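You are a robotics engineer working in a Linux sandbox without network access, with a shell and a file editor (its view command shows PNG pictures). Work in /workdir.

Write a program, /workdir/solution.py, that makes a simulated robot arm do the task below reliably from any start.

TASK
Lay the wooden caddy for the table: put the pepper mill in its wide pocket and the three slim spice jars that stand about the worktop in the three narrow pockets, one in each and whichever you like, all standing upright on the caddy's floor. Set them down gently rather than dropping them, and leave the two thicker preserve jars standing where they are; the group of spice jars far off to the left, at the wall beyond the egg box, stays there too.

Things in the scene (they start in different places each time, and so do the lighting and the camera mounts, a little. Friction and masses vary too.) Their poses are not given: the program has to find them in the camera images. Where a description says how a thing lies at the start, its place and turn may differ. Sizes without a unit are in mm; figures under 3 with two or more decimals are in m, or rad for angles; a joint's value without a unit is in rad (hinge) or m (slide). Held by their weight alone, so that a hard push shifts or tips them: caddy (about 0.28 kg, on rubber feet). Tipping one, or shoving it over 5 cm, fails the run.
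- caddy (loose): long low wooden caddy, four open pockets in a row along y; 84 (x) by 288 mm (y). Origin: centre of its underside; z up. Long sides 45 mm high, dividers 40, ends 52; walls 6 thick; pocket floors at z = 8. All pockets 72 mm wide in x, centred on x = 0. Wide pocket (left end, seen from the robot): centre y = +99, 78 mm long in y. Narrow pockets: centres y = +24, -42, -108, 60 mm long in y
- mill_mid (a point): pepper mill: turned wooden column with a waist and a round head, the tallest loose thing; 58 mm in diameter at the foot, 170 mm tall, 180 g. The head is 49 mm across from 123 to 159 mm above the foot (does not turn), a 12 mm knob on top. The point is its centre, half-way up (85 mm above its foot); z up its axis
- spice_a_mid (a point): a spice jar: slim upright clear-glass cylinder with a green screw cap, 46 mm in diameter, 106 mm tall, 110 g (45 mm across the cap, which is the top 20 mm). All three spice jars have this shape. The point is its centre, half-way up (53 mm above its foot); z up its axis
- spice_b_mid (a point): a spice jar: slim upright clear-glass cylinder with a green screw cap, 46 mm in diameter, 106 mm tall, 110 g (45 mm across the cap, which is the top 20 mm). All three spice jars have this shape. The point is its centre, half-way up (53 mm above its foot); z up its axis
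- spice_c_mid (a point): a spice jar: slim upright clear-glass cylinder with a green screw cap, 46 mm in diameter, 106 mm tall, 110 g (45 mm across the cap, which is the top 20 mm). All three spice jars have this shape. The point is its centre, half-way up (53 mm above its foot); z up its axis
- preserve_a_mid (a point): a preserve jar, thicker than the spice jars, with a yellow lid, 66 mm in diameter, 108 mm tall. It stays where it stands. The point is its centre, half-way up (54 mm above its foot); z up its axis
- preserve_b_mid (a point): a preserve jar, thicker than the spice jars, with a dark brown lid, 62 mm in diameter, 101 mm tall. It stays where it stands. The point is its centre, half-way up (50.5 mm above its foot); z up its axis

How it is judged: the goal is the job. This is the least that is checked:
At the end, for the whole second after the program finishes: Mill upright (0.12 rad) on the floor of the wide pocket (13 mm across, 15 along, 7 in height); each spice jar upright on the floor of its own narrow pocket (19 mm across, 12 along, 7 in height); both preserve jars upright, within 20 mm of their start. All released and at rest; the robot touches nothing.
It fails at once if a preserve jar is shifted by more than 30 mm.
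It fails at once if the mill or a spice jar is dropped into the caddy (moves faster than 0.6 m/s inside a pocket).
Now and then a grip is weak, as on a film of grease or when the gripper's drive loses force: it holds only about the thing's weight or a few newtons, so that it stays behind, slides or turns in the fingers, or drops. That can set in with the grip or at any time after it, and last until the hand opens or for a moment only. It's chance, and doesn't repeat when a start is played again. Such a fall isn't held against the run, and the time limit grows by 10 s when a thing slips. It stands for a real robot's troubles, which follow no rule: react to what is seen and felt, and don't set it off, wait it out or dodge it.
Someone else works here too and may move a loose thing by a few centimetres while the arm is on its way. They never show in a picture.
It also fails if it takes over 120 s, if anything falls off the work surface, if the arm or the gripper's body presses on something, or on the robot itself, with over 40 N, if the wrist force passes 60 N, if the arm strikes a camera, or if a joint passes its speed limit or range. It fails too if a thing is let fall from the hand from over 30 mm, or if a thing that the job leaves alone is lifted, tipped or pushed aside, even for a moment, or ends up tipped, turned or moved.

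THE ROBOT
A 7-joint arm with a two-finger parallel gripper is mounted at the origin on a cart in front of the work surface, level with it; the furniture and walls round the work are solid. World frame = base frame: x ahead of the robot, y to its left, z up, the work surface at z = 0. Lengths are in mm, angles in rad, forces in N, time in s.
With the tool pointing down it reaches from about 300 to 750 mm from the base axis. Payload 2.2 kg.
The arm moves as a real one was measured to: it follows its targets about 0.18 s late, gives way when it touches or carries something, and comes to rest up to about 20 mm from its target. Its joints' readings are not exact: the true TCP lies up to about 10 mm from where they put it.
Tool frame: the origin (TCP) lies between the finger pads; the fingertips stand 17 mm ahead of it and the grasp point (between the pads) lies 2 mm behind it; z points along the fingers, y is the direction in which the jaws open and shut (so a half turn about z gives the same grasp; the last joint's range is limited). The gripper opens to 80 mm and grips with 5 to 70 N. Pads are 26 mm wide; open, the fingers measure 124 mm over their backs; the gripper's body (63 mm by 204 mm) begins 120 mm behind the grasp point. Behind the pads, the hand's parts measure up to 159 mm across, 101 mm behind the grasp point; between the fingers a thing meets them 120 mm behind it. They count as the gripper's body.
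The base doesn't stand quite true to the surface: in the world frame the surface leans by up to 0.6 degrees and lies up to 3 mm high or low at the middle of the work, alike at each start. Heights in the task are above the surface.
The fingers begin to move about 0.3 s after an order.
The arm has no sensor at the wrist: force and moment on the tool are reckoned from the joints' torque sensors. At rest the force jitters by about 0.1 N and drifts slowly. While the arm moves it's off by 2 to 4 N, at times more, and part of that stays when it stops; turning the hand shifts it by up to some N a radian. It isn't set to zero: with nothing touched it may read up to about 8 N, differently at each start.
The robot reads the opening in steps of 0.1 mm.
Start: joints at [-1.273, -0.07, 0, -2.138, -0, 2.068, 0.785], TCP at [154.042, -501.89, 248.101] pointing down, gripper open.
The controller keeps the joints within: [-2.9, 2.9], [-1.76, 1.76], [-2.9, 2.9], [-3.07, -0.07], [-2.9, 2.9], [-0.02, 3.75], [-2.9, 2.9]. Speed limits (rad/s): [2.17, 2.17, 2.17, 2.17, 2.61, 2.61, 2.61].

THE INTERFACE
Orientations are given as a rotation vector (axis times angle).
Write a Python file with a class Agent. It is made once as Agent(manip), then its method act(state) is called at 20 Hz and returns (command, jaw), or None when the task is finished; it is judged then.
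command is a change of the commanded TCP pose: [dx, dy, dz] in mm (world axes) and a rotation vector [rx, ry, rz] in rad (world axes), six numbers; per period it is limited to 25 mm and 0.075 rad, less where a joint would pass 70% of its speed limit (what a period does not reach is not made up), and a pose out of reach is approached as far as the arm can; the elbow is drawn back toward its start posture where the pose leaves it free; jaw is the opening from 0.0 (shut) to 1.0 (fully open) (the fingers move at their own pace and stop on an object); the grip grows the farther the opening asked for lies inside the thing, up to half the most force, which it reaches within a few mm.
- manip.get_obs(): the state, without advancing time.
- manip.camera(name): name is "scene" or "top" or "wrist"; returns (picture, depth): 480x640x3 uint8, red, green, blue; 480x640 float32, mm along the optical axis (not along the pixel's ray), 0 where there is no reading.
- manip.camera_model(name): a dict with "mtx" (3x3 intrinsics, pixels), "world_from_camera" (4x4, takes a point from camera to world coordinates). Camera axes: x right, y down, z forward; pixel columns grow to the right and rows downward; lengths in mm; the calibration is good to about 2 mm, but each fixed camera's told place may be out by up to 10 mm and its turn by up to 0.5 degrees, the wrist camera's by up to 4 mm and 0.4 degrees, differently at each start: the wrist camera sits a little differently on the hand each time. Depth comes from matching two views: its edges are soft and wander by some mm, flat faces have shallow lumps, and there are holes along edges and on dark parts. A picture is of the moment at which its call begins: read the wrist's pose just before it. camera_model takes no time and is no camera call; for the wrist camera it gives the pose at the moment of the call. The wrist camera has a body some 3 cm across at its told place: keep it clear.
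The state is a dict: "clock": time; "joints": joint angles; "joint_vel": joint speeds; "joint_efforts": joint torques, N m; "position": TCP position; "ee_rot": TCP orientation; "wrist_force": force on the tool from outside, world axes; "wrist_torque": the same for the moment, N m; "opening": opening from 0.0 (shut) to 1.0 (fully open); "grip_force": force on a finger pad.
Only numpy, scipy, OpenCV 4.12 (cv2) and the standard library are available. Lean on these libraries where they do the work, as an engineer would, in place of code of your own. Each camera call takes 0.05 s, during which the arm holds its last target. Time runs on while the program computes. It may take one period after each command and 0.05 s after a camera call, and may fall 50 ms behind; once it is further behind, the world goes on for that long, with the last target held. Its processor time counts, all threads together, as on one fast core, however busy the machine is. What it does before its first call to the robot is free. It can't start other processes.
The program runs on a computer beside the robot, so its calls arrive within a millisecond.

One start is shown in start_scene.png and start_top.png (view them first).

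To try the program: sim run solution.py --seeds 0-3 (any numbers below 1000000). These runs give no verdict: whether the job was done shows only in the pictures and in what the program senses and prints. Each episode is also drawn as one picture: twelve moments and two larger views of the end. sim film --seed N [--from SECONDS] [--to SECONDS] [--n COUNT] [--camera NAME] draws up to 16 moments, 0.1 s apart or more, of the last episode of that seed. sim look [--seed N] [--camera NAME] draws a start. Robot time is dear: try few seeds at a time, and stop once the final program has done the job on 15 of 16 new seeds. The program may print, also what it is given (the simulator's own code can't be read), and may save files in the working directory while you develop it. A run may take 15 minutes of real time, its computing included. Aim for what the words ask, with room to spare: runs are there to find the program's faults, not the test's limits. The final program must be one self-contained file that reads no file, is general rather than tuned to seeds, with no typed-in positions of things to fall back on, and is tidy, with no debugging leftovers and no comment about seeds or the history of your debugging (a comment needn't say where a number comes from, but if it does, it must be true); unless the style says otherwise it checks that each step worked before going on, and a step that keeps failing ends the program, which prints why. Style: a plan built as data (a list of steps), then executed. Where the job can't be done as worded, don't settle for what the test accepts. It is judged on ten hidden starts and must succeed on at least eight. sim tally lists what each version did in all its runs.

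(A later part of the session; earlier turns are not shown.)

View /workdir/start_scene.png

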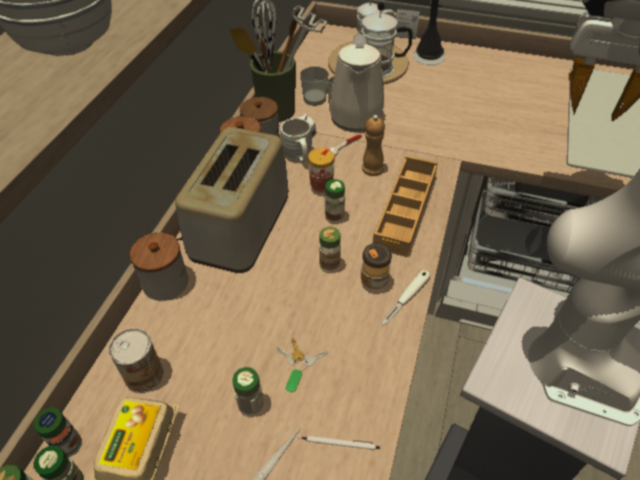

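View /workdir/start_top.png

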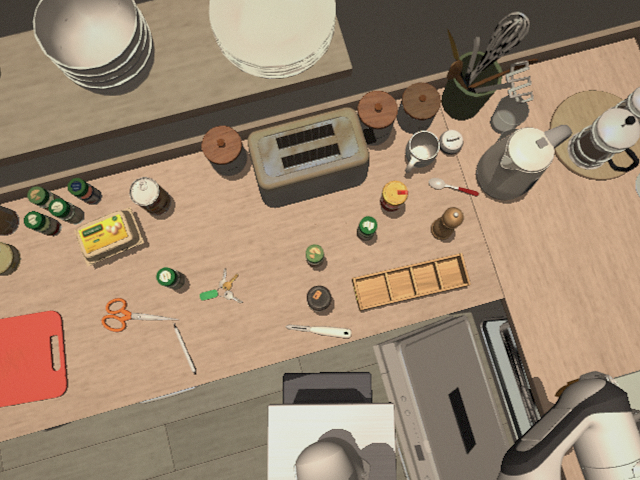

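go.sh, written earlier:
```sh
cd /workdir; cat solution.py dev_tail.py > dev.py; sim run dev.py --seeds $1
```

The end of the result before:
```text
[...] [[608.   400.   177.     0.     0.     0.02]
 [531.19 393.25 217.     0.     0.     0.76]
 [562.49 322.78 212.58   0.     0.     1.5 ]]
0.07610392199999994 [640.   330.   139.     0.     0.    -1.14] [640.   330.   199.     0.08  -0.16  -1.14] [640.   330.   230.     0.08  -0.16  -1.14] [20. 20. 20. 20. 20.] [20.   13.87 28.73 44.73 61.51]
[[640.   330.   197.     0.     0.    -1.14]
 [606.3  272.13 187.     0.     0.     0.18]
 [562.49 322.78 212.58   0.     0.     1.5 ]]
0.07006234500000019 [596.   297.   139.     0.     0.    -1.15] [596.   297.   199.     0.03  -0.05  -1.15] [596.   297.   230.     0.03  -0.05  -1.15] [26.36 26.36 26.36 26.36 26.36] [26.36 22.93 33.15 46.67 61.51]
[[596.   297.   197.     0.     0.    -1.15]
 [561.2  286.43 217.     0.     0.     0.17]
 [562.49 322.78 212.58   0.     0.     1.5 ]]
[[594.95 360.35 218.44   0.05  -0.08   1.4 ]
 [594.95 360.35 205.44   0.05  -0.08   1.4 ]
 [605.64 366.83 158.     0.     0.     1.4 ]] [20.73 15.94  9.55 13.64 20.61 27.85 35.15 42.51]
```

```bash
cd /workdir; rm -rf data/r*; bash go.sh 23 | grep -v drawn; python3 -m pyflakes solution.py 2>&1 | head; awk 'length>104' solution.py; wc -l solution.py; sed -n '/^Step = /,$p' solution.py
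```

```text
seed 23: ran (69.62 s, 2.27 s of it while the program computed)
  peaks (forces smoothed over 0.04 s; joint_speed as a share of its limit): {'wrist_N': 4.99, 'joint_speed': 0.58}; upsets: ['caddy was moved 27 mm at 2.8 s']
  printed:
      0.4 survey 0.3s (([547. , 225. ,  -1.4]), (-0.16), [('s', ([595.2,   2.5,   1.8]), (0.0)), ('s', ([443.5,  -8.7,   1.6]), (0.0)), ('s', ([ 631. , -155. ,   -0.7]), (0.0)), ('p', ([ 601. , -339.9,   -0. ]), (0.0))])
      6.6 grasp 3.4s (([601.5,   6.4,  95.4]), (0.04), 'held', ([-2.2,  1.9, 86. ]), ([ 0.7, -1. ]), 'clr', ([50.]))
     16.0 insert 3.8s ('foot', ([ 1.3, -0.5, -0. ]))
     23.2 grasp 3.5s (([453.7,  -3. ,  78.7]), (0.17), 'held', ([-0.1,  1.1, 70.1]), ([-0.6, -0.6]), 'clr', ([50.]))
     30.1 insert 3.7s ('foot', ([ 1.7, -0.7, -0. ]))
     37.7 grasp 3.5s (([ 638.7, -155.2,   96.4]), (0.54), 'held', ([-0.1,  2.1, 86.6]), ([ 0.4, -1.2]), 'clr', ([21.8]))
     46.3 insert 4.4s ('foot', ([ 0.4,  0.6, -0.2]))
     54.6 grasp 3.8s (([ 606.4, -343.2,  149.1]), (1.42), 'held', ([ -7.5,   1.6, 137.9]), ([ 3. , -0.7]), 'clr', ([50.]))
     64.0 insert 4.0s ('foot', ([-0.4,  1.3,  0.5]))
     68.2 survey 0.3s (([568.1, 240.2,   1.1]), (-0.16), [])
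    68.2 s: the mill and the three jars stand in their pockets.
    log 331664
1 run
1252 solution.py
Step = namedtuple("Step", "action task", defaults=[None])
TRANSFER = ("approach", "grasp", "lift", "carry", "insert", "release", "check")
STAND_UP = ("approach", "grasp", "lift", "put_down", "release", "check")
LOOK_AGAIN = [Step("withdraw"), Step("survey")]
MAX_FAILURES = 4


class Task:
    """One thing to be moved, with the pocket that it goes to if there is one."""

    def __init__(self, body, pocket=None):
        self.body, self.pocket = body, pocket


def steps_for(task, actions):
    return [Step(action, task) for action in actions]


def assign_pockets(caddy, bodies):
    """A task for each empty pocket that there is a standing thing for, nearest things first."""
    loose, empty, tasks = [body for body in bodies if body.standing], [], []
    for pocket in POCKETS:
        rest = [body for body in loose if not caddy.holds(pocket, body, (9, 9, 15))]
        if len(rest) == len(loose):
            empty.append(pocket)
        loose = rest
    loose.sort(key=lambda body: np.linalg.norm(body.foot - caddy.origin))
    for pocket in empty:
        index = next((i for i, body in enumerate(loose) if body.kind is pocket.kind), None)
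        if index is not None:
            tasks.append(Task(loose.pop(index), pocket))
    return tasks, len(empty)


class Agent:
    def __init__(self, manip):
        self.manip, self.arm = manip, None
        self.camera_correction = np.zeros(3)
        self.up = UP  # The vertical as the wrist camera sees it.
        self.obstacles, self.scenery, self.caddy = Obstacles(), None, None
        # The thing in the hand, in the tool frame: as it sits now, and as it was gripped.
        self.held, self.gripped = None, None
        self.picked_at, self.last_look = None, 0.0
        self.plan = deque([Step("calibrate"), Step("survey")])
        self.program = self.execute()

    def act(self, state):
        self.arm = self.arm or Arm(state)
        self.arm.sense(state)
        try:
            next(self.program)
        except StopIteration:
            return None
        return self.arm.command()

    def execute(self):
        failures = Counter()
        while self.plan:
            step = self.plan.popleft()
            try:
                yield from getattr(self, step.action)(step.task)
            except StepFailed as failure:
                print(f"{self.arm.clock:.1f} s: {step.action} failed: {failure}")
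                failures[step.action] += 1
                if failures[step.action] >= MAX_FAILURES:
                    print(f"Giving up: {step.action} keeps failing.")
                    with contextlib.suppress(StepFailed):
                        yield from self.free_hand(None)
                    return
                self.plan = deque(self.recovery(step))
            else:
                if step.action == "check" and step.task.pocket:
                    failures.clear()
        print(f"{self.arm.clock:.1f} s: the mill and the three jars stand in their pockets.")

    def recovery(self, failed):
        """The new plan after a failed step: grip afresh if the thing is still in hand."""
        task = failed.task
        if self.held and failed.action in TRANSFER and task.pocket:
            later = [step for step in self.plan if step.task is not task]
            return [Step("free_hand", task)] + steps_for(task, TRANSFER) + later
        return [Step("free_hand")] + LOOK_AGAIN

    # ---- looking

    def look(self, stride=2):
        """A wrist picture without the fingers; the arm's readings are of the same moment."""
        arm = self.arm
        arm.sense(self.manip.get_obs())
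        view = View(self.manip, "wrist", stride, arm.matrix @ self.camera_correction)
        view.valid &= ~arm.hand_covers(view.cloud.reshape(-1, 3)).reshape(view.valid.shape)
        self.last_look = arm.clock
        return view

    def locate(self, task):
        """Find the task's thing again and map what is around it; returns how far it has moved."""
        view, old = self.look(), task.body
        points = view.above_worktop(old.foot)
        if old.standing:
            guesses = [body for body in find_standing(view) if body.kind is old.kind
                       and np.linalg.norm((body.top - old.top)[:2]) < 65]
            guess = min(guesses, key=lambda body: np.linalg.norm(body.top - old.top), default=None)
            body = guess and guess.fitted(points)
        else:
            body = old.fitted(points, (24, 10, 4))
        if body and len(body.near(points, 2.5)) < 0.7 * len(body.near(points, 8)):
            body, explained = find_tilted(old.kind, body.near(points, 20),
                                          view.cloud[view.valid & view.green()], 2.5)
            body = body if explained > 0.6 else None
        if body is None:
            raise StepFailed(f"the {old.kind.name} is not where it was")
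        task.body = body
        self.obstacles.update(view)
        self.obstacles.remove(body)
        return np.linalg.norm(body.top - old.top)

    def find_missing(self, view, kinds, known):
        """A thing of one of the kinds among what was not there at first and is not a known body."""
        points = view.points
        new = ((points[:, 2] > self.scenery[self.obstacles.cells(points)] + 22)
               & (points[:, 2] < 180) & (np.hypot(*points[:, :2].T) < REACH[1] + 50))
        new[new] = np.min([body.distance(points[new]) for body in known]
                          + [self.caddy.distance(points[new]) + 4], axis=0) > 12
        mask = np.zeros_like(view.valid)
        mask[view.valid] = new
        green = view.cloud[view.valid & view.green()]
        finds = [find_tilted(kind, view.cloud[blob], green, 5.0)
                 for blob in blobs(mask, 150) for kind in kinds]
        body, explained = max(finds, key=lambda find: find[1], default=(None, 0.0))
        if explained < 0.6:
            raise StepFailed(f"a {kinds[0].name} is nowhere to be seen")
        return body

    def held_in_world(self):
        return self.held.to_world(self.arm.position, self.arm.matrix)

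    def measure_held(self, view):
        """Update where the thing sits in the fingers."""
        arm, kind = self.arm, self.held.kind
        if arm.opening < EMPTY_OPENING:
            self.held = None
            raise StepFailed(f"the {kind.name} has fallen from the hand")
        points = (view.above_worktop(arm.position) - arm.position) @ arm.matrix
        points = points[np.linalg.norm(points, axis=1) < kind.height + 30]
        sample = thinned(points, 500)
        turns = Rotation.from_rotvec([[0, a, 0] for a in (0, -0.3, 0.3, -0.6, 0.6)]).as_matrix()
        guess = max((self.held.to_world(-slide * arm.matrix[2], turn)
                     for turn in turns for slide in (0, 8, 16, 26)),
                    key=lambda body: len(body.near(sample, 5)))
        fits = [fit for fit in (self.held.fitted(points, (8, 3)), guess.fitted(points, (8, 3))) if fit]
        if not fits and arm.grip < 2:
            self.held = None
            raise StepFailed(f"the {kind.name} is neither seen nor felt in the hand")
        self.held = max(fits, key=lambda body: len(body.near(points, 1.5)), default=self.held)

    def watch_held(self):
        """Keep track of the thing in the hand while the arm moves."""
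        if self.arm.clock - self.last_look > 0.29 or self.arm.opening < EMPTY_OPENING:
            self.measure_held(self.look(stride=4))

    def watch_grip(self):
        """Fail if the grip has gone weak or the thing has slid or turned in it."""
        name = self.held.kind.name
        self.watch_held()
        if self.arm.grip < 15:
            raise StepFailed(f"the grip on the {name} has gone weak")
        height = -self.gripped.foot @ self.gripped.axis
        if (self.arm.opening < 30 or angle_between(self.held.axis, self.gripped.axis) > 0.2
                or np.linalg.norm(self.held.at(height) - self.gripped.at(height)) > 7):
            raise StepFailed(f"the {name} is slipping in the hand")

    def locate_caddy(self):
        """Measure the held thing and the caddy in one picture, and map what is around."""
        view = self.look()
        self.measure_held(view)
        view.valid[view.valid] = self.held_in_world().distance(view.points) > 6
        caddy, explained = find_caddy(view.points, self.caddy)[0].fitted(view.points)
        if explained < 0.5:
            raise StepFailed("the caddy is not where it was")
        self.obstacles.update(view)
        # Errors in the joints' readings tilt the picture, but not the arm's motion.
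        self.up, foot = caddy.matrix[:, 2], self.held_in_world().foot
        level = Rotation.from_rotvec(turn_onto(self.up, UP))
        self.caddy = Caddy(foot + level.apply(caddy.origin - foot), caddy.angles * UP)

    # ---- choosing poses

    def cheapest(self, poses, cost, problem):
        """The index of the cheapest of the poses that the arm can take."""
        for index in np.argsort(cost)[:40]:
            if cost[index] < 1000 and self.arm.reaches(poses[index]):
                return index
        raise StepFailed(problem)

    def yaws_at(self, place, step):
        """The yaws open to the hand at a place, among them the nearest to the present one."""
        yaws = yaw_middle(place) + np.arange(-YAW_RANGE, YAW_RANGE, step)
        return np.r_[yaws, np.clip(self.arm.reference[5], yaws[0], yaws[-1])]

    def grasps(self, body):
        """Poses round the body, with a cost for each that leaves the surroundings aside."""
        poses, costs = [], []
        if body.lean < 0.9:
            tilt = np.zeros(2) if body.standing else turn_onto(UP, body.axis)[:2]
            for rank, height in enumerate(body.kind.grips_standing):
                for yaw in self.yaws_at(body.foot, 0.15):
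                    poses.append(np.r_[body.at(height), tilt, yaw])
                    costs.append(0.5 * rank + 0.3 * abs(yaw - self.caddy.angles[2] - np.pi / 2))
        else:
            # The hand leans towards the thing's top now, so it need lean less to stand it up.
            across = unit(np.cross(UP, body.axis))
            for rank, height in enumerate(body.kind.grips_fallen):
                for tilt in (0.3, 0.52, 0.75):
                    direction = Rotation.from_rotvec(tilt * across).apply(-UP)
                    for side in (across, -across):
                        matrix = np.column_stack([np.cross(side, direction), side, direction])
                        poses.append(pose_from(body.at(height) + 8 * UP, matrix))
                        costs.append(0.5 * rank - 8 * tilt + 2 * (matrix[2, 0] < 0))
        poses = np.array(poses)
        return poses, np.array(costs) + 0.4 * abs(poses[:, 5] - self.arm.reference[5])

    def choose_grasp(self, body):
        poses, cost = self.grasps(body)
        obstacles, discs = self.obstacles.without(body), hand_discs(WORK_OPENING)
        ready = np.array([obstacles.ducked(backed_off(pose, body)) for pose in poses])
        cost += np.maximum(obstacles.risk(poses, discs), obstacles.risk(ready, discs))
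        return poses[self.cheapest(poses, cost, f"the hand cannot get round the {body.kind.name}")]

    def has_room(self, body):
        try:
            self.choose_grasp(body)
        except StepFailed:
            return False
        return True

    def standing_pose(self, foot, yaw):
        """The tool pose that holds the thing upright with its foot at that point."""
        pose = np.r_[0.0, 0, 0, 0, 0, yaw]
        pose[3:5] = turn_onto(orientation(pose).apply(self.held.axis), self.up)[:2]
        pose[:3] = foot - orientation(pose).apply(self.held.foot)
        return pose

    def placing_yaw(self, pocket):
        """Jaws across the caddy, or as near to that as the things around allow."""
        floor = self.caddy.floor(pocket)
        turns = np.array([0, -0.25, 0.25, -0.5, 0.5])
        yaws = self.caddy.angles[2] + np.r_[np.pi / 2 + turns, -np.pi / 2 + turns]
        poses = np.array([self.standing_pose(floor, yaw) for yaw in yaws])
        cost = (self.obstacles.risk(poses, hand_discs(WORK_OPENING))
                + np.r_[2 * abs(turns), 2 * abs(turns) + 2] + 0.5 * abs(yaws - self.arm.reference[5])
                + 1e4 * (abs(yaws - yaw_middle(floor)) > YAW_RANGE))
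        return yaws[cost.argmin()]

    def choose_spot(self):
        """A pose that stands the held thing on a free piece of worktop nearby."""
        foot = self.held_in_world().foot
        spots = self.obstacles.bare_spots(self.held.kind.radius + 18)
        if self.picked_at is not None:
            spots = np.vstack([spots, self.picked_at])
        away = np.hypot(*(spots - foot[:2]).T)
        nearest = np.argsort(away)[:150]
        shapes = np.array([self.standing_pose(np.zeros(3), yaw) for yaw in self.yaws_at(foot, 0.4)])
        poses = (np.pad(spots[nearest], ((0, 0), (0, 4)))[:, None] + shapes).reshape(-1, 6)
        # A leaning hand is best held towards the robot.
        outward = poses[:, :2] / np.hypot(*poses[:, :2].T)[:, None]
        cost = (np.repeat(away[nearest], len(shapes)) / 120
                + abs(poses[:, 5] - self.arm.reference[5])
                - 2 * np.sum(orientation(poses).apply(UP)[:, :2] * outward, axis=1)
                + self.obstacles.risk(poses, self.loaded_discs(WORK_OPENING)))
        return poses[self.cheapest(poses, cost, "there is no free spot to stand the thing on")]

    def pocket_pose(self, pocket, height, yaw):
        """The pose that holds the thing's foot that high above the pocket's floor."""
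        foot = self.caddy.floor(pocket, height)
        return self.obstacles.ducked(self.standing_pose(foot, yaw), foot)

    def over(self, pose):
        """The pose raised to the hand's present height."""
        raised = np.r_[pose[:2], self.arm.reference[2], pose[3:]]
        foot = orientation(raised).apply(self.held.foot) if self.held else 0.0
        return self.obstacles.ducked(raised, raised[:3] + foot)

    def loaded_discs(self, opening):
        return np.vstack([hand_discs(opening), body_discs(self.held)])

    # ---- the steps

    def calibrate(self, _):
        """Correct the wrist camera's told place by where it sees the two fingers."""
        arm = self.arm
        points = (View(self.manip, "wrist", 2).points - arm.position) @ arm.matrix
        points = points[(points[:, 2] > -55) & (points[:, 2] < -20) & (abs(points[:, 1]) < 70)]
        middles = []
        for finger in (points[points[:, 1] > 0], points[points[:, 1] < 0]):
            if len(finger) < 100:
                raise StepFailed("the wrist camera does not see the fingers")
            x = np.percentile(finger[:, 0], [2, 90]).mean()
            middles.append([x, np.median(finger[abs(finger[:, 0] - x) < 6, 1]), 0])
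        self.camera_correction = -np.mean(middles, axis=0)
        yield

    def survey(self, _):
        """See from above what is still to do, and plan it."""
        view = View(self.manip, "top", 1)
        view.level()
        view.valid[view.valid] = ~self.arm.covers(view.points)
        self.obstacles.update(view)
        self.obstacles.note_bare(view.bare_points())
        caddy, seen = find_caddy(view.points, self.caddy)
        if seen < (0.25 if self.caddy is None else 0.08):
            raise StepFailed("the caddy is not to be seen")
        self.caddy = caddy
        bodies = find_standing(view)
        if self.scenery is None:
            self.obstacles.note_shelf(view.points)
            self.note_scenery(bodies)
        missing = Counter(p.kind for p in POCKETS) - Counter(body.kind for body in bodies)
        if missing:
            bodies.append(self.find_missing(view, list(missing), bodies))
        tasks, empty_pockets = assign_pockets(caddy, bodies)
        steps = [step for task in tasks for step in steps_for(task, TRANSFER)]
        for fallen in (body for body in bodies if not body.standing):
            # A fallen thing comes first, unless moving the others may give the hand more room.
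            if not tasks or caddy.covers(fallen.foot, 30) or self.has_room(fallen):
                steps = steps_for(Task(fallen), STAND_UP)
        if empty_pockets:
            if not steps:
                raise StepFailed("nothing is to be seen for an empty pocket")
            self.plan.extend(steps + LOOK_AGAIN)
        yield

    def note_scenery(self, bodies):
        """Remember the heights of all that stays where it is."""
        scenery = copy.copy(self.obstacles)
        scenery.points = scenery.points[self.caddy.distance(scenery.points) > 12]
        for body in bodies:
            scenery.remove(body)
        self.scenery = ndimage.maximum_filter(scenery.heights(), 5)

    def approach(self, task):
        """Go to above the thing, until it is seen right below the hand."""
        arm = self.arm
        arm.jaw = WORK_OPENING
        for _ in range(4):
            body = task.body
            if body.standing:
                # The map is rough as yet, so this only settles from which side to look.
                poses, cost = self.grasps(body)
                cost += self.obstacles.without(body).risk(poses, hand_discs(WORK_OPENING))
                above = np.r_[body.top + 60 * UP, 0, 0, poses[cost.argmin(), 5]]
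            else:
                middle = body.at(body.kind.height / 2)
                yaw = np.clip(self.choose_grasp(body)[5], *self.yaws_at(middle, 0.15)[[0, -2]])
                above = np.r_[middle + 150 * UP, 0, 0, yaw]
            above = self.obstacles.ducked(above)
            route = self.obstacles.route(arm.reference, above, hand_discs(WORK_OPENING))
            yield from arm.move(route, 330)
            yield from arm.wait(0.2)
            if self.locate(task) < 30:
                return
        raise StepFailed(f"the {task.body.kind.name} does not stay in one place")

    def grasp(self, task):
        """Line the fingers up before the thing and again round it, then grip."""
        arm, kind = self.arm, task.body.kind
        pose = self.choose_grasp(task.body)
        height = (pose[:3] - task.body.foot) @ task.body.axis
        offset = shifted(pose, -task.body.at(height))

        def around():
            return shifted(offset, task.body.at(height))

        def before():
            return self.obstacles.ducked(backed_off(around(), task.body))

        if np.linalg.norm(pose[3:] - arm.reference[3:]) > 0.25:
            route = self.obstacles.route(arm.reference, before(), hand_discs(WORK_OPENING))
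        else:
            route = [self.over(before())]
        yield from arm.move(route + [before()], 140)
        for goal, tolerance in ((before, 4.0), (around, 3.0)):
            for _ in range(4):
                if np.linalg.norm(goal() - arm.reference) > 1:
                    yield from arm.move([goal()], 90, max_force=10)
                yield from arm.settle(tolerance - 1)
                if self.locate(task) > 12 and goal is around:
                    raise StepFailed(f"the {kind.name} has moved")
                error = arm.error(goal())
                if np.hypot(*error[:2]) < tolerance and abs(error[2]) < 5:
                    break
            else:
                raise StepFailed(f"the hand does not line up with the {kind.name}")
        arm.jaw, arm.integrating = 0.0, np.zeros(6)
        yield from arm.wait(1.2, lambda: arm.grip > 28)
        yield from arm.wait(0.1)
        arm.integrating = np.ones(6)
        self.held = task.body.to_tool(arm.position, arm.matrix)
        on_worktop = task.body.standing and not self.caddy.covers(task.body.foot)
        self.picked_at = task.body.foot[:2] if on_worktop else None
        self.measure_held(self.look())
        self.gripped = self.held
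        self.watch_grip()

    def lift(self, _):
        """Raise the thing a little and see that it comes along."""
        arm = self.arm
        yield from arm.move([shifted(arm.reference, 18 * UP)], 60, self.watch_grip)
        yield from arm.wait(0.15)
        self.measure_held(self.look())
        self.watch_grip()

    def carry(self, task):
        """Bring the thing to above its pocket, wherever the caddy is by then."""
        arm = self.arm
        for _ in range(4):
            floor = self.caddy.floor(task.pocket)
            above = self.pocket_pose(task.pocket, CADDY_HEIGHT + 15, self.placing_yaw(task.pocket))
            route = self.obstacles.route(arm.reference, above, self.loaded_discs(arm.opening))
            yield from arm.move(route, 220, self.watch_grip)
            yield from arm.wait(0.2)
            self.locate_caddy()
            if np.linalg.norm(self.caddy.floor(task.pocket) - floor) < 30:
                return
        raise StepFailed("the caddy does not stay in one place")

    def insert(self, task):
        """Line the foot up with the pocket just above the rim, then lower it to the floor."""
        arm, yaw = self.arm, self.placing_yaw(task.pocket)

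        def pose_at(height):
            return self.pocket_pose(task.pocket, height, yaw)

        def foot_error():
            return self.caddy.local(self.held_in_world().foot) - [0, task.pocket.y, POCKET_FLOOR]

        ready = CADDY_HEIGHT - POCKET_FLOOR + 10
        route = [self.over(pose_at(ready)), pose_at(ready)]
        for _ in range(5):
            yield from arm.move(route, 130, self.watch_held, max_force=12)
            yield from arm.settle(1.8)
            self.locate_caddy()
            if np.all(np.abs(foot_error()[:2]) < 2.8):
                break
            route = [pose_at(ready)]
        else:
            raise StepFailed("the thing does not line up with its pocket")
        yield from arm.move([pose_at(6)], 60, max_force=8)
        yield from self.touch_down(6)
        self.measure_held(self.look())
        if foot_error()[2] > 6:
            raise StepFailed("the thing did not get down to the pocket's floor")

    def put_down(self, _):
        """Stand the held thing upright on the worktop."""
        arm = self.arm
        body = self.held_in_world()
        yaw = arm.reference[5]
        if not (body.standing and self.picked_at is not None
                and np.linalg.norm(body.foot[:2] - self.picked_at) < 12):
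            above = shifted(self.choose_spot(), 25 * UP)
            rise = 0.0 if body.standing else max(above[2] + 10 - arm.reference[2], 0)
            route = self.obstacles.route(arm.reference, above, self.loaded_discs(arm.opening), rise)
            yield from arm.move(route + [above], 180, self.watch_held)
            yield from arm.settle(3.0)
            yaw = above[5]
        view = self.look()
        self.measure_held(view)
        foot = self.held_in_world().foot
        ground = view.worktop(foot)
        if foot[2] > ground + 8 or self.held_in_world().lean > 0.1:
            yield from arm.move([self.standing_pose(np.r_[foot[:2], ground + 6], yaw)], 80, max_force=8)
        if foot[2] > ground + 2:
            yield from self.touch_down(min(foot[2] - ground, 6))
            self.measure_held(self.look())
        if self.held_in_world().foot[2] > ground + 10:
            raise StepFailed("the thing did not get down to the worktop")

    def touch_down(self, gap):
        """Lower slowly until the thing's foot, about that gap above the ground, is felt to land."""
        arm = self.arm
        yield from arm.wait(0.15)
        force, lowest = arm.force[2], arm.reference[2] - gap - 10
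        arm.integrating[2] = 0
        while arm.force[2] - force < 3.0 and arm.reference[2] > lowest:
            arm.reference = shifted(arm.reference, -20 * PERIOD * UP)
            yield
        arm.reference = np.r_[arm.reference[:2], max(arm.reference[2], arm.position[2] - 2),
                              arm.reference[3:]]
        yield from arm.wait(0.15)
        arm.integrating[2] = 1

    def release(self, task):
        """Open the hand and take it off the thing."""
        arm = self.arm
        body = self.held_in_world()
        if task:
            task.body = body
        arm.jaw, arm.integrating = WORK_OPENING, np.zeros(6)
        yield from arm.wait(1.4, lambda: arm.opening > WORK_OPENING - 4)
        self.held, arm.integrating = None, np.ones(6)
        if arm.opening < WORK_OPENING - 8:
            raise StepFailed("the hand does not open")
        clear = shifted(backed_off(arm.reference, body), 12 * UP)
        yield from arm.move([self.obstacles.ducked(clear)], 130)
        yield from arm.wait(0.15)
        self.obstacles.update(self.look())

    def check(self, task):
        """See that the thing stands by itself, in its pocket if it has one."""
        points, name = self.look().points, task.body.kind.name
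        body = task.body.fitted(points[self.caddy.distance(points) > 7])
        if body is None or not body.standing:
            raise StepFailed(f"the {name} does not stand where it was put")
        if task.pocket:
            caddy = self.caddy.fitted(points[body.distance(points) > 6])[0]
            if not caddy.holds(task.pocket, body, (4, 4, 5)):
                raise StepFailed(f"the {name} does not stand in its pocket")
        yield

    def free_hand(self, task):
        """Stop, and leave the hand empty, open and clear of things."""
        arm = self.arm
        arm.integrating = np.ones(6)
        arm.stop()
        yield from arm.wait(0.15)
        if self.held:
            yield from arm.wait(0.7, lambda: arm.grip > 2 or arm.opening < EMPTY_OPENING)
            view = self.look()
            self.measure_held(view)
            body = self.held_in_world()
            lowest = min(body.foot[2], body.top[2]) - body.kind.radius * np.sin(body.lean)
            if body.standing or lowest > view.worktop(body.foot) + 10:
                yield from self.put_down(task)
            yield from self.release(task)
        elif arm.position[2] < 200:
            clear = shifted(arm.reference, -40 * arm.matrix[:, 2])
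            yield from arm.move([self.obstacles.ducked(clear)], 130)
        arm.jaw = WORK_OPENING

    def withdraw(self, _):
        """Draw the arm back out of the top camera's view; from there, go on to the start pose."""
        arm = self.arm
        if np.hypot(*arm.reference[:2]) > REACH[0] + 20:
            position = np.r_[(REACH[0] + 10) * unit(arm.reference[:2]), 220]
        else:
            position = forward(arm.posture)[1]
        goal = np.r_[position, 0, 0, self.yaws_at(position, 0.15)[-1]]
        yield from arm.move(self.obstacles.route(arm.reference, goal, hand_discs(WORK_OPENING)), 330)
        yield from arm.wait(0.3)
```

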